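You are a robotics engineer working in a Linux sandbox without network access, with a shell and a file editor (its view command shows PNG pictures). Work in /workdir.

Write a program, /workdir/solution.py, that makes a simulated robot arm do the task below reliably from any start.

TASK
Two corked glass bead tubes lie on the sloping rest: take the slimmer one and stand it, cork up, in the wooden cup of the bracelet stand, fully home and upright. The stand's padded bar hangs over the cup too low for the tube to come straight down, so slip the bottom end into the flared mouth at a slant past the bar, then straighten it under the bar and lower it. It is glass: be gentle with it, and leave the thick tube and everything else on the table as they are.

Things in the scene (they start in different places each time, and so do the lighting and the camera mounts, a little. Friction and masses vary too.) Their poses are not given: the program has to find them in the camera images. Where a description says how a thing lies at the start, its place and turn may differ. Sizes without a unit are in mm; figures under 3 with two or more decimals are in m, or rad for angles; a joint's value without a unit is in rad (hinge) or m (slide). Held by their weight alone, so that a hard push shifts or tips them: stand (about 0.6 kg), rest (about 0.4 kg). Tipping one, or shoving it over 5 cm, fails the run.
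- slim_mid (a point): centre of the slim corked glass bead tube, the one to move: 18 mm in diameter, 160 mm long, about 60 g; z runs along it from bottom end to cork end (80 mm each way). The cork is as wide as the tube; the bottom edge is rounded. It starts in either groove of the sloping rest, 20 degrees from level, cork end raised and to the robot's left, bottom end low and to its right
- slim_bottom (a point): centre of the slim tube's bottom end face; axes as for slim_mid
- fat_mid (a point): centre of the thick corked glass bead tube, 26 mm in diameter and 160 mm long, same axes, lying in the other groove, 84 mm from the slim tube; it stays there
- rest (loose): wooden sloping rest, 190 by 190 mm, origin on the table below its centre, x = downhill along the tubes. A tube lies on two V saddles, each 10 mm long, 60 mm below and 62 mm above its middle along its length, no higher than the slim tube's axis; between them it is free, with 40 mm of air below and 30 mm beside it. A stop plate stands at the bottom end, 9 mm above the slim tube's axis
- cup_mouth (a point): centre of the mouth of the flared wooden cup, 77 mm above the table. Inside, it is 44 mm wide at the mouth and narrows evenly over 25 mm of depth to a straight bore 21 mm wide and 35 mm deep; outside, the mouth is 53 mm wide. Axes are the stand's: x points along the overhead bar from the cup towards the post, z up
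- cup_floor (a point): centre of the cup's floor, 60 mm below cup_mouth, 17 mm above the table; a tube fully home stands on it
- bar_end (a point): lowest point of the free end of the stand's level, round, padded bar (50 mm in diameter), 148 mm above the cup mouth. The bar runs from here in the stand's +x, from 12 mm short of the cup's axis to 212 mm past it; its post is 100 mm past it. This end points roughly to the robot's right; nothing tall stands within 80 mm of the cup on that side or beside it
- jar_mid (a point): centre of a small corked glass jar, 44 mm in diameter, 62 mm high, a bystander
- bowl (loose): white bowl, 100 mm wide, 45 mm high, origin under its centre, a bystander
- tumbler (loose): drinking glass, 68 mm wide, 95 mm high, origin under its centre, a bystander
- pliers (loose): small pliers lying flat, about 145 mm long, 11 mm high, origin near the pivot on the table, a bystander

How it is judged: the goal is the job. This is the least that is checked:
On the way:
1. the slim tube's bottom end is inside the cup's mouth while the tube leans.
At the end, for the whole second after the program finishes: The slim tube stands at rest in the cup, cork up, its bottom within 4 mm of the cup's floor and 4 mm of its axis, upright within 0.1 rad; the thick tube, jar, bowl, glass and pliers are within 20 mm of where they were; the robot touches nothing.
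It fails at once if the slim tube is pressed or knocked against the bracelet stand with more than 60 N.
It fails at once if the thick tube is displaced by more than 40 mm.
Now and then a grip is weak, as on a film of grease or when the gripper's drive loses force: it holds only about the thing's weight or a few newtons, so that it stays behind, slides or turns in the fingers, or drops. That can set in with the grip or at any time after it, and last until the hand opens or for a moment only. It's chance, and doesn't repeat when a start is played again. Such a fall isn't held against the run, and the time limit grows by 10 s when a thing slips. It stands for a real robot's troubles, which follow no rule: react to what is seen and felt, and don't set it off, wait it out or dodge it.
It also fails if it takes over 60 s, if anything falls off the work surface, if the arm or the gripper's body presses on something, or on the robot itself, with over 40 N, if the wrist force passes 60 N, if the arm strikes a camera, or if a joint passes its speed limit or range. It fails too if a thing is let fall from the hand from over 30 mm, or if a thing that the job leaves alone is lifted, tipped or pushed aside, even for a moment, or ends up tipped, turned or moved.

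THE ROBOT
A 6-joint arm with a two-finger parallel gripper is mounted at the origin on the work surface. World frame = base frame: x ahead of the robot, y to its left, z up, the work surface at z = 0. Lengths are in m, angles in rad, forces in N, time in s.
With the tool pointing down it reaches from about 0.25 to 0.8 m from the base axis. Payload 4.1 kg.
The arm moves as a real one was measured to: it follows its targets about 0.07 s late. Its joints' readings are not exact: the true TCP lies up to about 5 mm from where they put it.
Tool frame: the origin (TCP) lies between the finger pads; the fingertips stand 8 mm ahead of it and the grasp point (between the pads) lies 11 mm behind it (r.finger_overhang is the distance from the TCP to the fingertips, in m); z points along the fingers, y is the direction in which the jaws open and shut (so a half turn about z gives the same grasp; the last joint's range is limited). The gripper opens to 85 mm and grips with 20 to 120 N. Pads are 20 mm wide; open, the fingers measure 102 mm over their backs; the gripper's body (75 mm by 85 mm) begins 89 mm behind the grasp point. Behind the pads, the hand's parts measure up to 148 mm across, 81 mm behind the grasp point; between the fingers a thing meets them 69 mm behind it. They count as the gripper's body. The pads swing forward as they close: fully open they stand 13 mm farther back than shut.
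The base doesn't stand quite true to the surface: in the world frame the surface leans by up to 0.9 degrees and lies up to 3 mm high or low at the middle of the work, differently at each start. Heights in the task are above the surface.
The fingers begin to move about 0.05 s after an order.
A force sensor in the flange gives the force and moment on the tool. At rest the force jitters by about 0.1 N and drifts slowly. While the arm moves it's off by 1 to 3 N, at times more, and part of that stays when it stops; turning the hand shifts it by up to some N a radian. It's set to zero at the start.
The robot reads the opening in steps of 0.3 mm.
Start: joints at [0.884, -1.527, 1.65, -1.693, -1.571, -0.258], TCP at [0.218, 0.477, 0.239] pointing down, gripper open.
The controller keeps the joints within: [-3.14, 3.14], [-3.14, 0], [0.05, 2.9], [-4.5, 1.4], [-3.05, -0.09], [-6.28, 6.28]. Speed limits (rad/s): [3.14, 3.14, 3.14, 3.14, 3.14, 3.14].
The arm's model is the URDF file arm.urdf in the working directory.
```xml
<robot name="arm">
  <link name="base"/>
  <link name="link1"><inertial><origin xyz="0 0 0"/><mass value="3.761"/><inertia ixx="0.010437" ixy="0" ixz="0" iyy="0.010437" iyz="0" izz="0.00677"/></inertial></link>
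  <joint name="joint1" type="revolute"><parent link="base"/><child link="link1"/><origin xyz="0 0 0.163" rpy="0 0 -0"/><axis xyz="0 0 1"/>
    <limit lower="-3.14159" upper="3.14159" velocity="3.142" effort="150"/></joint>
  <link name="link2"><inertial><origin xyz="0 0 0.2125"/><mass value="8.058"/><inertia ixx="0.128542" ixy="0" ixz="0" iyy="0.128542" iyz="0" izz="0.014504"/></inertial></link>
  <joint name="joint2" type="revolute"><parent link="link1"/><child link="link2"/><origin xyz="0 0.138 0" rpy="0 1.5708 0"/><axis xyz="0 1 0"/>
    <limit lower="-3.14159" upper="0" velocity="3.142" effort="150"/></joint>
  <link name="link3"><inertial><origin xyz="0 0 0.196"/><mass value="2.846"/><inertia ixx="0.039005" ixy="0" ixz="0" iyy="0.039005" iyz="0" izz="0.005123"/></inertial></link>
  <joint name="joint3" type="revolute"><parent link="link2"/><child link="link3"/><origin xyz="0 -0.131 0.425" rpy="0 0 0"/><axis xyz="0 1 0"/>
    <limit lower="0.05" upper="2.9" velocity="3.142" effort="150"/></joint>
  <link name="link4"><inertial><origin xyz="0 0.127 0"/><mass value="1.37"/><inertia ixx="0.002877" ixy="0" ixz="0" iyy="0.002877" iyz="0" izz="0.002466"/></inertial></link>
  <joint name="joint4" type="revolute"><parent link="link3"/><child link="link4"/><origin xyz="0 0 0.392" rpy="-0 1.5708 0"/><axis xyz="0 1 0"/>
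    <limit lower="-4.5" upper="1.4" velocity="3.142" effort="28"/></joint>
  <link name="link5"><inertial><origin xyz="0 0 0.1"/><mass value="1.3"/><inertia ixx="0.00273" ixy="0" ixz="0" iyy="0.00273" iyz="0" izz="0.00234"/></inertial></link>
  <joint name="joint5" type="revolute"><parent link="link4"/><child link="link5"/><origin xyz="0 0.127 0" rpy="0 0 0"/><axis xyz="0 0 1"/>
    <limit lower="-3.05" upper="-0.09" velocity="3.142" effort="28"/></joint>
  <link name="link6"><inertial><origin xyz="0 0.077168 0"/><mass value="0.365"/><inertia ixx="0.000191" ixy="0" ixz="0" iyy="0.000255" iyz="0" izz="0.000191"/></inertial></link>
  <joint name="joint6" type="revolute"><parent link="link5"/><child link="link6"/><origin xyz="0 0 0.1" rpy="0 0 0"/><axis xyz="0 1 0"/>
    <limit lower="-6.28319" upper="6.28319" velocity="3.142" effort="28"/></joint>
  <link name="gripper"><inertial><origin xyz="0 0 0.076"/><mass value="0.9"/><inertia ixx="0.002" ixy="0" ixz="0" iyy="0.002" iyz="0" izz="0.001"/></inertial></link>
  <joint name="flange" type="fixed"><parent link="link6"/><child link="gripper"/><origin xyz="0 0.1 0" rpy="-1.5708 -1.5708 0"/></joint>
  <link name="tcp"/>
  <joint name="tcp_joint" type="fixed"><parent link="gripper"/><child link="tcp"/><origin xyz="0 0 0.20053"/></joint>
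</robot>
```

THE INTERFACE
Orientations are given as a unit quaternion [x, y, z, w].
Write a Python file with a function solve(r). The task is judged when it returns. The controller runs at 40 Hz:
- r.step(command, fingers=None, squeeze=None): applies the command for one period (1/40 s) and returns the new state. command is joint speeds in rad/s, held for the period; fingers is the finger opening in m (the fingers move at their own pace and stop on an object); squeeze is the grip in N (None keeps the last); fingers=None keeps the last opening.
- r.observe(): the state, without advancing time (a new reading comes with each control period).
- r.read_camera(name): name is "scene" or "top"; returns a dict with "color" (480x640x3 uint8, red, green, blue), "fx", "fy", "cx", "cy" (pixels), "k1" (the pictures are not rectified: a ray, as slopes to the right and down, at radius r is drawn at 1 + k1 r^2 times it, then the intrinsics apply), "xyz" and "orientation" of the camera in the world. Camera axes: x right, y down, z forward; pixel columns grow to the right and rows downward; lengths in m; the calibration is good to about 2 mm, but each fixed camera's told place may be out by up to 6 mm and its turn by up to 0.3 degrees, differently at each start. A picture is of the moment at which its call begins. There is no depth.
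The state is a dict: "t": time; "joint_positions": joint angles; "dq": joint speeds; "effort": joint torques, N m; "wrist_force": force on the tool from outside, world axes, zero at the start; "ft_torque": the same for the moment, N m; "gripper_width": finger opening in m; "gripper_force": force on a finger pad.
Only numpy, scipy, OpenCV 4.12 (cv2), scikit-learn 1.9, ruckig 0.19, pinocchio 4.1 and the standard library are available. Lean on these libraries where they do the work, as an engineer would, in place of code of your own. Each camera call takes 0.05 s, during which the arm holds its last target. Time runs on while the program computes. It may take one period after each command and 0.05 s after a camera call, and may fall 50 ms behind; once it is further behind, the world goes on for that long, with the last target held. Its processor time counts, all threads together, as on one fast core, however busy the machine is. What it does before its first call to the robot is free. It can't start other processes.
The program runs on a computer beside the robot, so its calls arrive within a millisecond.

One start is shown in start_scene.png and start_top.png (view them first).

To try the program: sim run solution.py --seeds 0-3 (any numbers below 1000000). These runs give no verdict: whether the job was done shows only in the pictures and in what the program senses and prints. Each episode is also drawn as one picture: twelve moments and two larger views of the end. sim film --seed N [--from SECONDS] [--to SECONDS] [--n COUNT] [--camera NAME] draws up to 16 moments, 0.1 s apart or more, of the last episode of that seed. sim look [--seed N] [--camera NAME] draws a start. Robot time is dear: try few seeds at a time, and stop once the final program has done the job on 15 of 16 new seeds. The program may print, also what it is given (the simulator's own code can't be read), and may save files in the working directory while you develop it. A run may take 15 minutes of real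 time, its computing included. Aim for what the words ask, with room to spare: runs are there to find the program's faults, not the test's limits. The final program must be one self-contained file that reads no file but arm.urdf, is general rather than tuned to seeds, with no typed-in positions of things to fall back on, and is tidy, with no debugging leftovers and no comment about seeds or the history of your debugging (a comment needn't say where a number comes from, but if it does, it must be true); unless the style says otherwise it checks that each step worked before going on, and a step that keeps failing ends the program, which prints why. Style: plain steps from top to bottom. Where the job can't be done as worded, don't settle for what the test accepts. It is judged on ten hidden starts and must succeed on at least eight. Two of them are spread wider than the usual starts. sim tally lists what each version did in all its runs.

View /workdir/start_scene.png

View /workdir/start_top.png

```bash
cd /workdir; ls -la; sim --help; sim run --help; sim look --help; sim film --help; nproc; python3 -c "import matplotlib"
```

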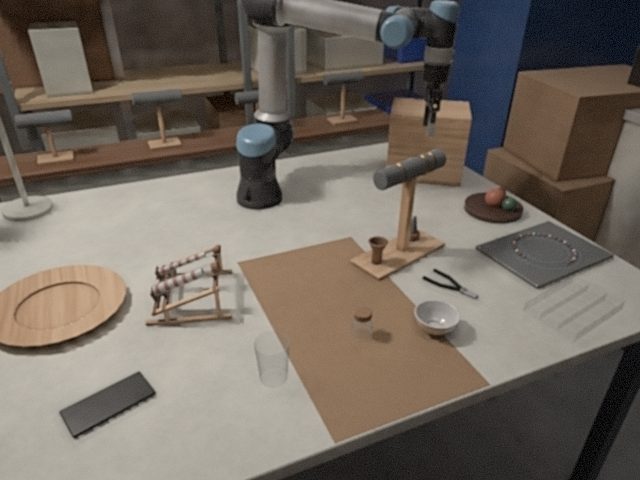

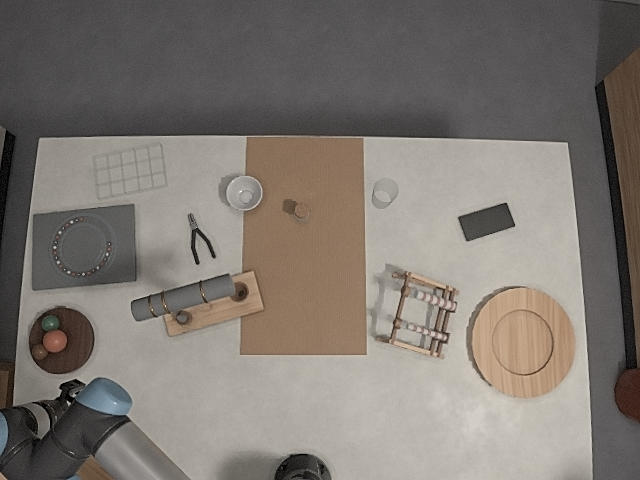

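```text
total 852
drwxr-xr-x  3 agent agent   4096 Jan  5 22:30 .
drwxr-xr-x 23 root  root    4096 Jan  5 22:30 ..
-rw-r--r--  1 agent agent   2854 Jan  1  1970 arm.urdf
drwxr-xr-x  2 agent agent   4096 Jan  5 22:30 pics
-rw-r--r--  1 agent agent 438741 Jan  1  1970 start_scene.png
-rw-r--r--  1 agent agent 412591 Jan  1  1970 start_top.png
usage: sim [-h] {run,look,film,tally} ...

positional arguments:
  {run,look,film,tally}

options:
  -h, --help            show this help message and exit
usage: sim run [-h] [--seeds SEEDS] [--film] program

positional arguments:
  program

options:
  -h, --help     show this help message and exit
  --seeds SEEDS
  --film
usage: sim look [-h] [--seed SEED] [--camera CAMERA]

options:
  -h, --help       show this help message and exit
  --seed SEED
  --camera CAMERA
usage: sim film [-h] [--seed SEED] [--from START] [--to STOP] [--n N]
                [--camera CAMERA]

options:
  -h, --help       show this help message and exit
  --seed SEED
  --from START
  --to STOP
  --n N
  --camera CAMERA
4
Traceback (most recent call last):
  File "<string>", line 1, in <module>
    import matplotlib
ModuleNotFoundError: No module named 'matplotlib'
```

```bash
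cd /workdir; mkdir -p data; cat > cap.py <<'E'
import numpy as np, pickle, time, os
def solve(r):
    d={n:[r.read_camera(n) for i in range(8)] for n in ("scene","top")}
    for n in d:
        print({k:v for k,v in d[n][0].items() if k!='color'})
        a=np.array([c['color'] for c in d[n]],float); print(a.std(0).mean())
    print(r.observe(), [a for a in dir(r) if a[0]!='_'])
    pickle.dump(d,open('data/cap_%.4f.pkl'%d['top'][0]['xyz'][0],'wb'))
E
time sim run cap.py --seeds 0-5; ls data pics; sim look --seed 7
```

```text
seed 0: ran (2.1 s)
  peaks (forces smoothed over 0.04 s; joint_speed as a share of its limit): {'wrist_N': 0.02, 'joint_speed': 0.0}
  printed:
    {'fx': 515.4957467355187, 'fy': 515.4957467355187, 'cx': 325.8344475501412, 'cy': 249.2817525761191, 'k1': 0.018761543715571694, 'xyz': array([ 1.47307607, -0.44660382,  0.77363783]), 'orientation': array([ 0.73956673,  0.47147431, -0.25260362, -0.40858835])}
    2.3519060064242554
    {'fx': 467.8547548350954, 'fy': 467.8547548350954, 'cx': 319.5073193949448, 'cy': 252.27750973670226, 'k1': -0.10598166527652, 'xyz': array([ 0.36578718, -0.04194844,  1.26840691]), 'orientation': array([-0.69381868,  0.71261375, -0.07066151,  0.07618555])}
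    1.826290585990856
    {'t': 0.8, 'joint_positions': array([ 0.883896, -1.527096,  1.649604, -1.6932  , -1.5708  , -0.258096]), 'dq': array([-2.75486239e-05, -8.73359056e-05,  6.82002072e-04,  3.20759072e-04,
            1.13385970e-03, -4.56387432e-04]), 'effort': array([-5.82683793e-02, -2.50183573e+01, -2.28834751e+01, -2.51554669e+00,
           -2.41426659e-02,  4.42486740e-02]), 'wrist_force': array([-0.15893113,  0.04868576,  0.22623057]), 'ft_torque': array([-0.00757412,  0.00603547,  0.00461969]), 'gripper_force': 0.0, 'gripper_width': 0.08553999999999999} ['MotionError', 'finger_overhang', 'observe', 'read_camera', 'step']
seed 1: ran (2.19 s, 0.09 s of it while the program computed)
  peaks (forces smoothed over 0.04 s; joint_speed as a share of its limit): {'wrist_N': 0.03, 'joint_speed': 0.0}
  printed:
    {'fx': 515.4957467355187, 'fy': 515.4957467355187, 'cx': 325.8344475501412, 'cy': 249.2817525761191, 'k1': 0.018761543715571694, 'xyz': array([ 1.48516326, -0.46319826,  0.72710148]), 'orientation': array([ 0.7388215 ,  0.45598277, -0.26039618, -0.42239358])}
    2.449937535115411
    {'fx': 467.8547548350954, 'fy': 467.8547548350954, 'cx': 319.5073193949448, 'cy': 252.27750973670226, 'k1': -0.10598166527652, 'xyz': array([ 0.36307943, -0.02004457,  1.29033813]), 'orientation': array([-0.6887819 ,  0.71785502, -0.07061248,  0.07264663])}
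    1.7469928318881112
    {'t': 0.8917, 'joint_positions': array([ 0.883908, -1.527096,  1.649604, -1.6932  , -1.5708  , -0.258096]), 'dq': array([-3.44768675e-04,  3.12695887e-05,  1.81737514e-04, -1.12753335e-04,
            1.16748969e-04,  6.91157573e-04]), 'effort': array([-3.74685983e-01, -2.44477393e+01, -2.29585781e+01, -2.51145649e+00,
           -2.04688344e-02,  1.20123346e-02]), 'wrist_force': array([ 0.08715949, -0.08758166, -0.1976642 ]), 'ft_torque': array([ 2.92014724e-03, -1.55794978e-05, -1.16013473e-04]), 'gripper_force': 0.0, 'gripper_width': 0.08553999999999999} ['MotionError', 'finger_overhang', 'observe', 'read_camera', 'step']
seed 2: ran (2.23 s, 0.13 s of it while the program computed)
  peaks (forces smoothed over 0.04 s; joint_speed as a share of its limit): {'wrist_N': 0.02, 'joint_speed': 0.0}
  printed:
    {'fx': 515.4957467355187, 'fy': 515.4957467355187, 'cx': 325.8344475501412, 'cy': 249.2817525761191, 'k1': 0.018761543715571694, 'xyz': array([ 1.48957408, -0.44047706,  0.75701058]), 'orientation': array([ 0.74038006,  0.46895694, -0.26296955, -0.40343991])}
    2.3325594083239585
    {'fx': 467.8547548350954, 'fy': 467.8547548350954, 'cx': 319.5073193949448, 'cy': 252.27750973670226, 'k1': -0.10598166527652, 'xyz': array([ 0.35491679, -0.01809471,  1.29327369]), 'orientation': array([-0.66379681,  0.74023805, -0.07680443,  0.07431364])}
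    1.8485789621854352
    {'t': 0.9333, 'joint_positions': array([ 0.883896, -1.527096,  1.649592, -1.6932  , -1.5708  , -0.258096]), 'dq': array([-5.01487256e-04, -6.05756297e-04, -4.67689841e-04, -6.57380429e-05,
            2.05936398e-04, -1.45650796e-04]), 'effort': array([ 4.78094996e-02, -2.51901873e+01, -2.28898385e+01, -2.51329726e+00,
           -4.65714012e-02, -1.46993963e-02]), 'wrist_force': array([-0.25618256, -0.04978918,  0.1189732 ]), 'ft_torque': array([-0.00514784, -0.00324226,  0.00451024]), 'gripper_force': 0.0, 'gripper_width': 0.08553999999999999} ['MotionError', 'finger_overhang', 'observe', 'read_camera', 'step']
seed 3: ran (2.1 s)
  peaks (forces smoothed over 0.04 s; joint_speed as a share of its limit): {'wrist_N': 0.03, 'joint_speed': 0.0}
  printed:
    {'fx': 515.4957467355187, 'fy': 515.4957467355187, 'cx': 325.8344475501412, 'cy': 249.2817525761191, 'k1': 0.018761543715571694, 'xyz': array([ 1.4799966 , -0.45272018,  0.77082011]), 'orientation': array([ 0.74275465,  0.4721223 , -0.252657  , -0.40197077])}
    2.2109274643400965
    {'fx': 467.8547548350954, 'fy': 467.8547548350954, 'cx': 319.5073193949448, 'cy': 252.27750973670226, 'k1': -0.10598166527652, 'xyz': array([ 0.35320345, -0.02619968,  1.28725373]), 'orientation': array([ 0.71144579, -0.69583695,  0.06501133, -0.07368418])}
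    1.8204876285340523
    {'t': 0.8, 'joint_positions': array([ 0.883896, -1.527096,  1.649604, -1.6932  , -1.5708  , -0.258096]), 'dq': array([-2.49820685e-04,  1.53131420e-04,  6.42811577e-04, -2.11128237e-05,
            2.55116401e-04,  1.77027630e-05]), 'effort': array([ 4.55584004e-01, -2.53375767e+01, -2.28771018e+01, -2.48027957e+00,
            5.52186936e-03, -2.90970335e-02]), 'wrist_force': array([ 0.0663046 , -0.09614695,  0.0131052 ]), 'ft_torque': array([-0.00058212,  0.00698998, -0.0083574 ]), 'gripper_force': 0.0, 'gripper_width': 0.08553999999999999} ['MotionError', 'finger_overhang', 'observe', 'read_camera', 'step']
seed 4: ran (2.15 s, 0.05 s of it while the program computed)
  peaks (forces smoothed over 0.04 s; joint_speed as a share of its limit): {'wrist_N': 0.03, 'joint_speed': 0.0}
  printed:
    {'fx': 515.4957467355187, 'fy': 515.4957467355187, 'cx': 325.8344475501412, 'cy': 249.2817525761191, 'k1': 0.018761543715571694, 'xyz': array([ 1.49477338, -0.42240856,  0.75796242]), 'orientation': array([ 0.73634975,  0.46296017, -0.27142305, -0.41205153])}
    2.4574422080400886
    {'fx': 467.8547548350954, 'fy': 467.8547548350954, 'cx': 319.5073193949448, 'cy': 252.27750973670226, 'k1': -0.10598166527652, 'xyz': array([ 0.3609947 , -0.03001438,  1.29368245]), 'orientation': array([ 0.73392849, -0.67108312,  0.07207444, -0.07616892])}
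    1.7870376866113153
    {'t': 0.8, 'joint_positions': array([ 0.883896, -1.527096,  1.649592, -1.6932  , -1.5708  , -0.258096]), 'dq': array([-3.36888010e-04, -3.99619913e-04,  3.31754573e-05,  6.15042532e-05,
            4.34847421e-04, -3.50904710e-04]), 'effort': array([ -0.26812463, -24.46237625, -22.92031491,  -2.51378212,
            -0.04382089,  -0.02803942]), 'wrist_force': array([ 0.03386746, -0.14765614,  0.16838829]), 'ft_torque': array([ 0.00562497, -0.00084098,  0.00100522]), 'gripper_force': 0.0, 'gripper_width': 0.08553999999999999} ['MotionError', 'finger_overhang', 'observe', 'read_camera', 'step']
seed 5: ran (2.21 s, 0.11 s of it while the program computed)
  peaks (forces smoothed over 0.04 s; joint_speed as a share of its limit): {'wrist_N': 0.04, 'joint_speed': 0.0}
  printed:
    {'fx': 515.4957467355187, 'fy': 515.4957467355187, 'cx': 325.8344475501412, 'cy': 249.2817525761191, 'k1': 0.018761543715571694, 'xyz': array([ 1.47951847, -0.46283101,  0.75535851]), 'orientation': array([ 0.73453698,  0.47273435, -0.25005328, -0.41767334])}
    2.4087833602155095
    {'fx': 467.8547548350954, 'fy': 467.8547548350954, 'cx': 319.5073193949448, 'cy': 252.27750973670226, 'k1': -0.10598166527652, 'xyz': array([ 0.35918716, -0.02631801,  1.27651415]), 'orientation': array([-0.66381236,  0.74097037, -0.07013012,  0.07346988])}
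    1.9055161191086487
    {'t': 0.9083, 'joint_positions': array([ 0.883908, -1.527096,  1.649604, -1.6932  , -1.5708  , -0.258096]), 'dq': array([-1.47324479e-04, -1.60405866e-04, -8.72195748e-05,  4.90231966e-04,
           -7.67661070e-04, -3.25954680e-04]), 'effort': array([-4.17310561e-02, -2.51982861e+01, -2.28953386e+01, -2.47396597e+00,
           -2.13677748e-02,  3.40750214e-03]), 'wrist_force': array([-0.12588068, -0.0931542 , -0.03616625]), 'ft_torque': array([ 0.00263157, -0.00030944,  0.00029941]), 'gripper_force': 0.0, 'gripper_width': 0.08553999999999999} ['MotionError', 'finger_overhang', 'observe', 'read_camera', 'step']
6 run
data:
cap_0.3532.pkl
cap_0.3549.pkl
cap_0.3592.pkl
cap_0.3610.pkl
cap_0.3631.pkl
cap_0.3658.pkl

pics:
picture: /workdir/pics/look_1.png

real	0m15.815s
user	0m0.028s
sys	0m0.007s
```

```bash
cd /workdir; cat > v.py <<'E'
import pickle,glob,numpy as np,cv2
fs=sorted(glob.glob('data/cap_*'))
rows=[]
for n in('scene','top'):
    ims=[np.mean([c['color'] for c in pickle.load(open(f,'rb'))[n]],0).astype(np.uint8)[...,::-1] for f in fs]
    cv2.imwrite(f'pics/all_{n}.png',np.vstack([np.hstack(ims[:3]),np.hstack(ims[3:6])]))
E
python3 v.py
```

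View /workdir/pics/all_scene.png

View /workdir/pics/all_top.png

View /workdir/pics/look_1.png

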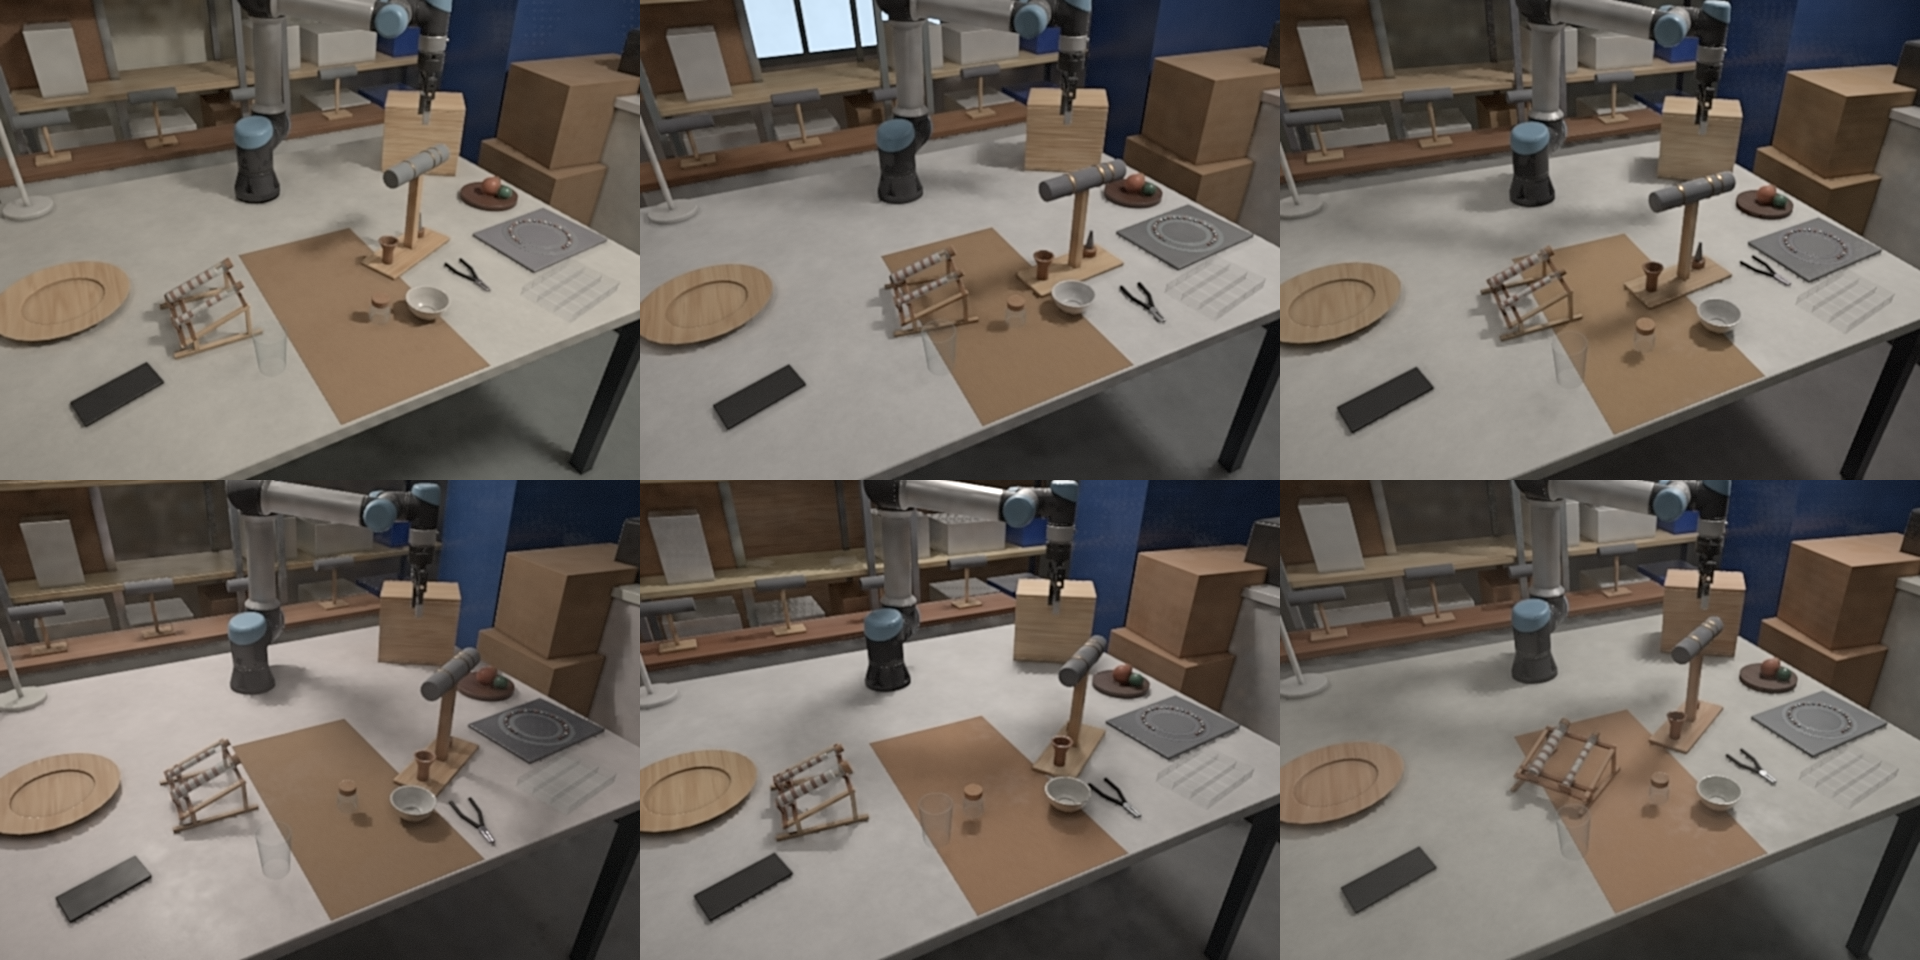

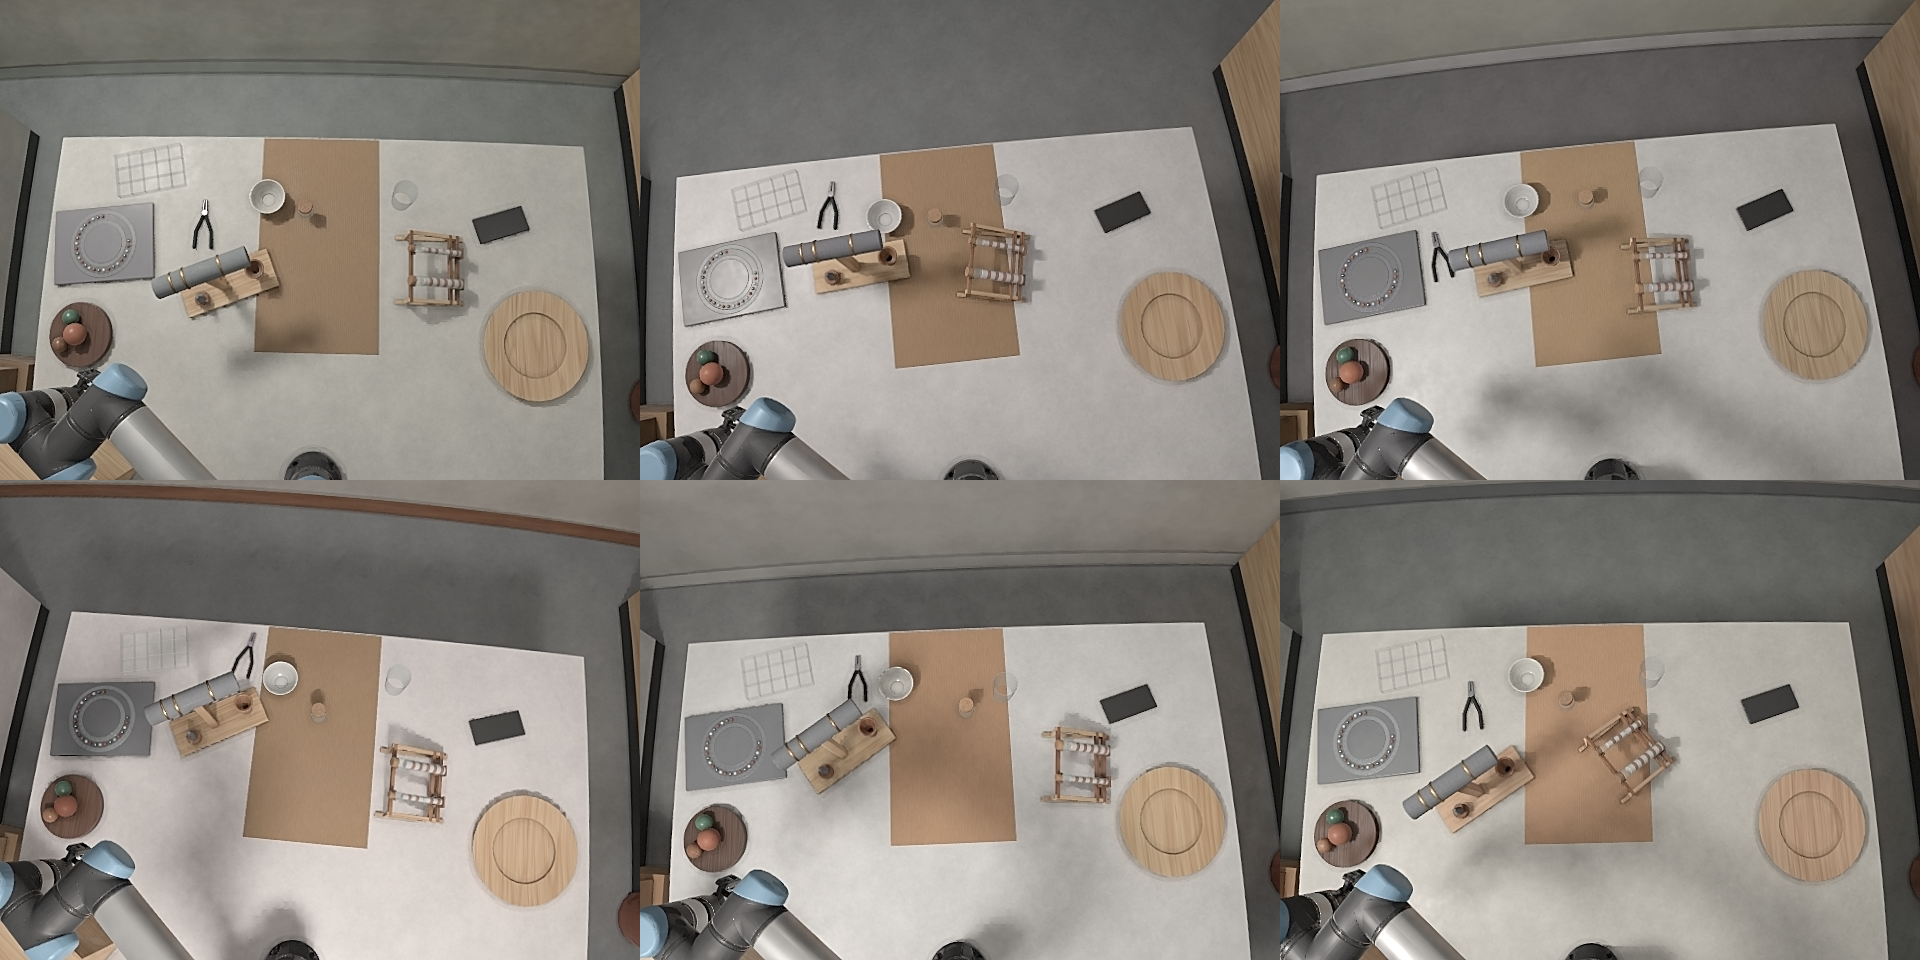

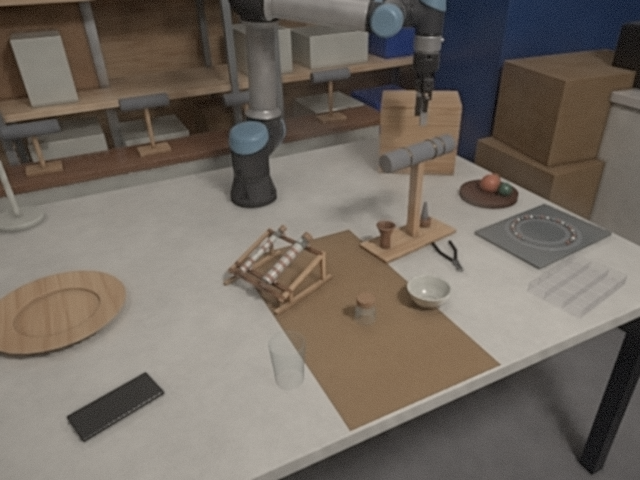

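```bash
cd /workdir; cat > v.py <<'E'
import pickle,glob,numpy as np,cv2
fs=sorted(glob.glob('data/cap_*'))
C={'rest_top':('top',[(430,270),(355,263),(382,275),(412,302),(437,285),(350,275)],52),
'rest_scene':('scene',[(210,305),(292,292),(252,292),(208,305),(180,312),(287,285)],58),
'stand_top':('top',[(218,280),(208,262),(232,262),(207,238),(192,265),(188,305)],72),
'stand_scene':('scene',[(405,210),(432,228),(402,238),(437,240),(432,228),(408,205)],75)}
for k,(n,cs,h) in C.items():
    ims=[]
    for f,(x,y) in zip(fs,cs):
        im=np.mean([c['color'] for c in pickle.load(open(f,'rb'))[n]],0).astype(np.uint8)[...,::-1]
        ims.append(cv2.resize(im[y-h:y+h,x-h:x+h],(640,640),interpolation=cv2.INTER_CUBIC))
    cv2.imwrite(f'pics/{k}.png',np.vstack([np.hstack(ims[:3]),np.hstack(ims[3:6])]))
E
python3 v.py
```

View /workdir/pics/rest_top.png

View /workdir/pics/rest_scene.png

View /workdir/pics/stand_top.png

View /workdir/pics/stand_scene.png

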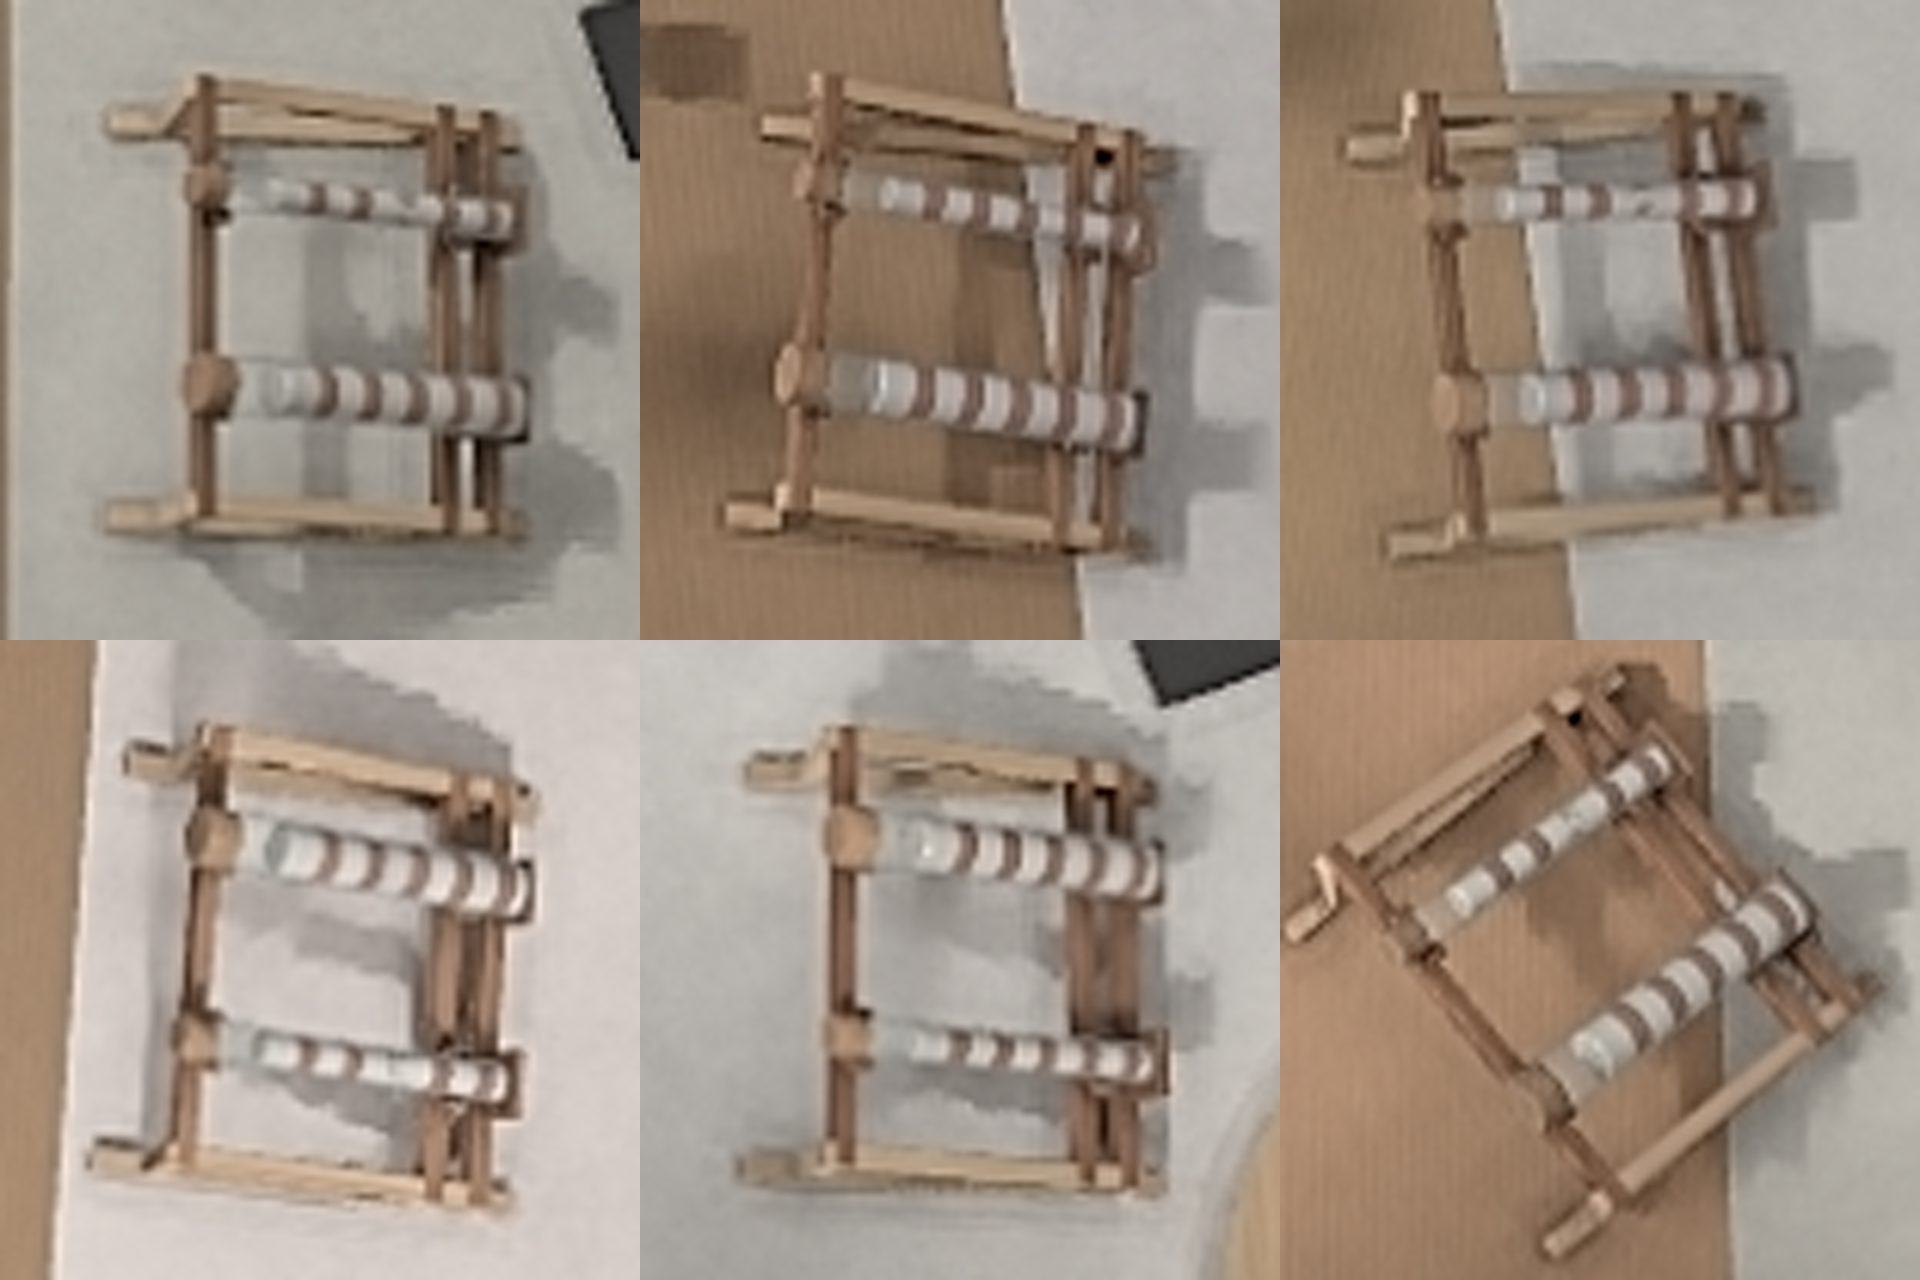

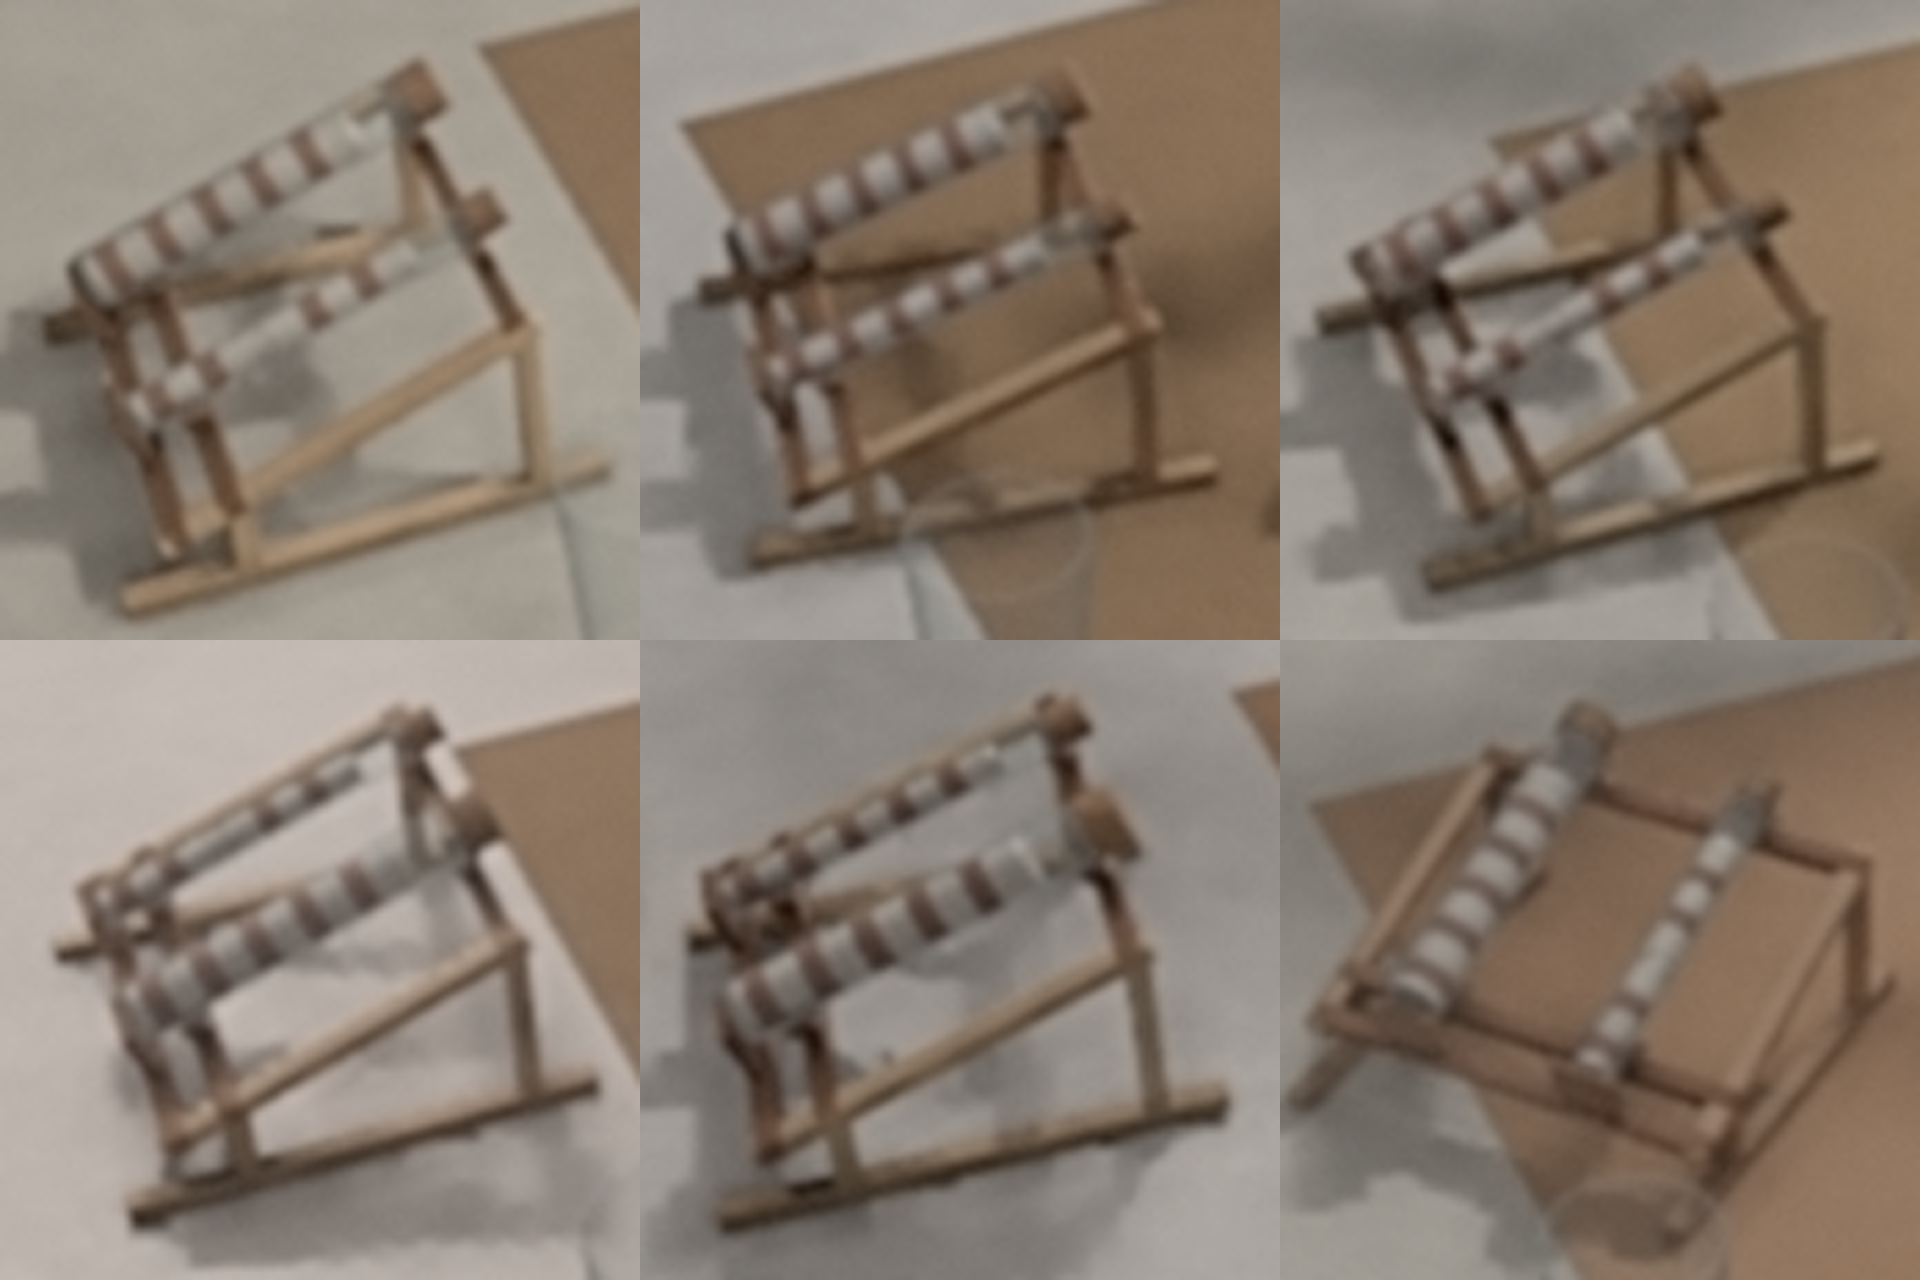

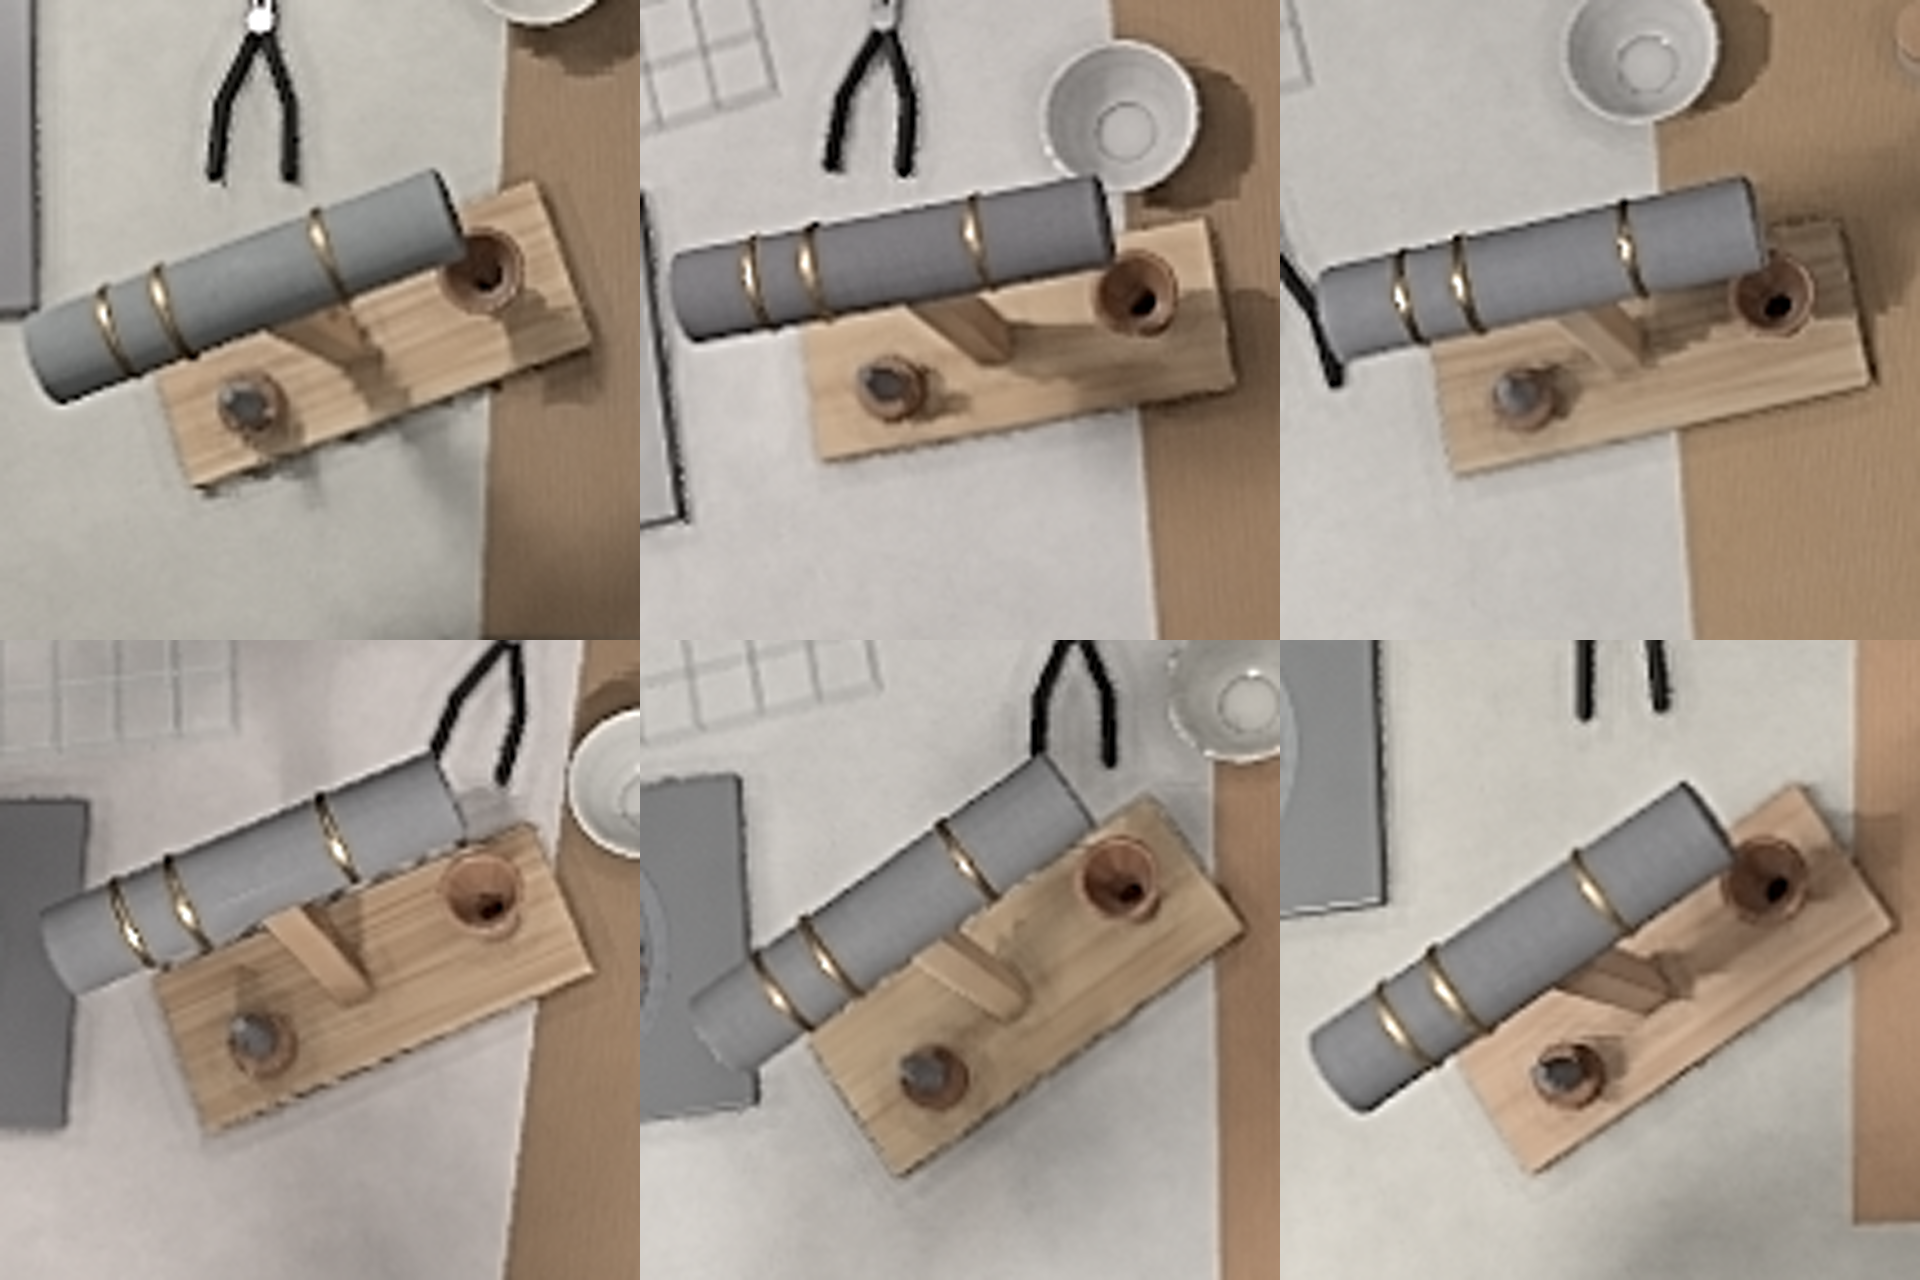

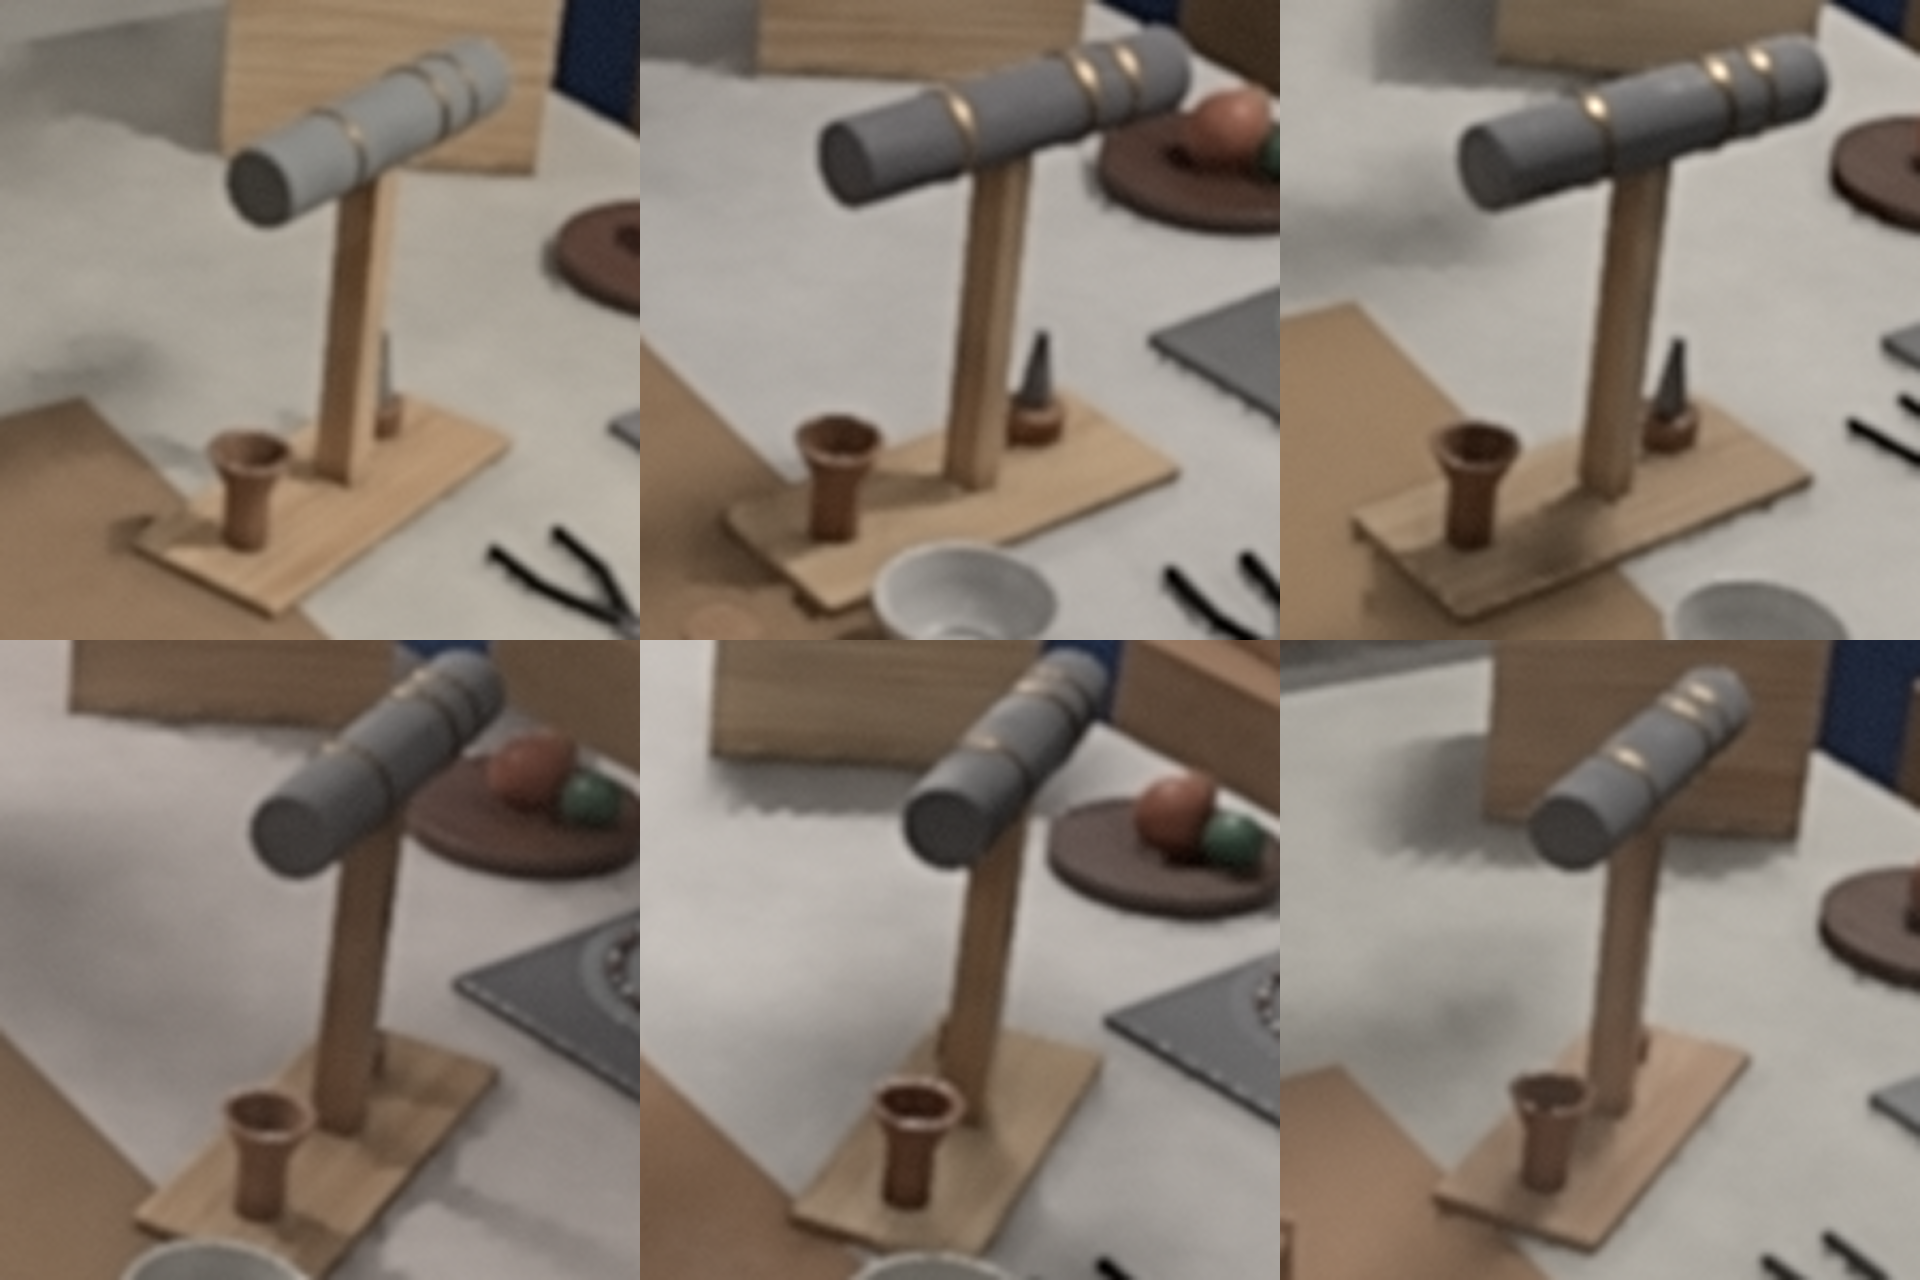

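```bash
cd /workdir; cat > tri.py <<'E'
import pickle,glob,numpy as np,cv2
from scipy.spatial.transform import Rotation as Ro
np.set_printoptions(precision=1,suppress=True)
fs=sorted(glob.glob('data/cap_*'))
def ray(c,uv):
    K=np.array([[c['fx'],0,c['cx']],[0,c['fy'],c['cy']],[0,0,1]])
    p=cv2.undistortPoints(np.array([[uv]],float),K,np.array([c['k1'],0,0,0]))[0,0]
    d=Ro.from_quat(c['orientation']).apply([*p,1]);return c['xyz'],d/np.linalg.norm(d)
def tri(d,a,b):
    A=0;B=0
    for c,uv in((d['top'][0],a),(d['scene'][0],b)):
        o,v=ray(c,uv);M=np.eye(3)-np.outer(v,v);A=A+M;B=B+M@o
    return np.linalg.solve(A,B)*1000
def z(p,c,h): return (np.array(p)+.5)*2*h/640-.5+np.array(c)-h
d=pickle.load(open(fs[0],'rb'))
for n,a,b in [('footFH',(107,120),(607,465)),('footFL',(520,135),(125,597)),('footNL',(520,522),(48,322)),('cross1',(205,77),(520,325)),('cross2',(445,107),(235,510)),('cross3',(488,112),(175,548)),('slimcork',(190,186),(497,203)),('slimbot',(515,218),(130,410)),('fatcork',(192,383),(435,82)),('fatbot',(520,408),(85,280)),('s5',(318,197),(365,283)),('s4',(362,202),(315,312)),('s2',(452,212),(210,370)),('s1',(497,217),(160,398))]:
    print(n,tri(d,z(a,(430,270),52),z(b,(210,305),58)))
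d=pickle.load(open(fs[1],'rb'))
P={}
for n,a,b in [('cup',(496,292),(200,435)),('barend',(468,218),(206,163)),('b1',(565,220),(190,607)),('b2',(596,385),(85,515)),('b3',(182,460),(425,385)),('cone',(232,378),(403,332)),('ring1',(336,240),(312,128)),('ring2',(172,272),(440,95)),('ring3',(113,282),(480,85))]:
    P[n]=tri(d,z(a,(208,262),72),z(b,(432,228),75))
x=P['b3']-P['b2'];yaw=np.arctan2(x[1],x[0]);print(yaw,P['cup'])
for n in P: print(n,Ro.from_euler('z',-yaw).apply(P[n]-P['cup'])+[0,0,77])
E
python3 tri.py
```

```text
footFH [ 657.5 -218.     2.2]
footFL [ 653.8 -406.6    6.7]
footNL [ 476.1 -402.1    4.2]
cross1 [ 658.1 -247.7   84.5]
cross2 [ 658.9 -363.2   37.4]
cross3 [ 659.2 -386.1   27.8]
slimcork [ 605.8 -237.8  102.9]
slimbot [ 605.5 -388.4   53.2]
fatcork [ 521.5 -237.1  106.9]
fatbot [ 521.  -388.1   54.5]
s5 [ 606.8 -294.5   83.4]
s4 [ 606.6 -315.    76.1]
s2 [ 605.9 -357.5   62.1]
s1 [ 605.6 -378.3   55.6]
1.6526475049819513 [630.  155.   85.3]
cup [ 0.  0. 77.]
barend [-12.5  -0.9 248.2]
b1 [-41.8 -54.2   8.5]
b2 [-41.2  52.2   5.2]
b3 [219.5  52.2  12.6]
cone [163.5  22.   83.2]
ring1 [ 56.   -1.5 251.6]
ring2 [143.5  -1.9 249.9]
ring3 [173.9  -1.9 249.2]
```

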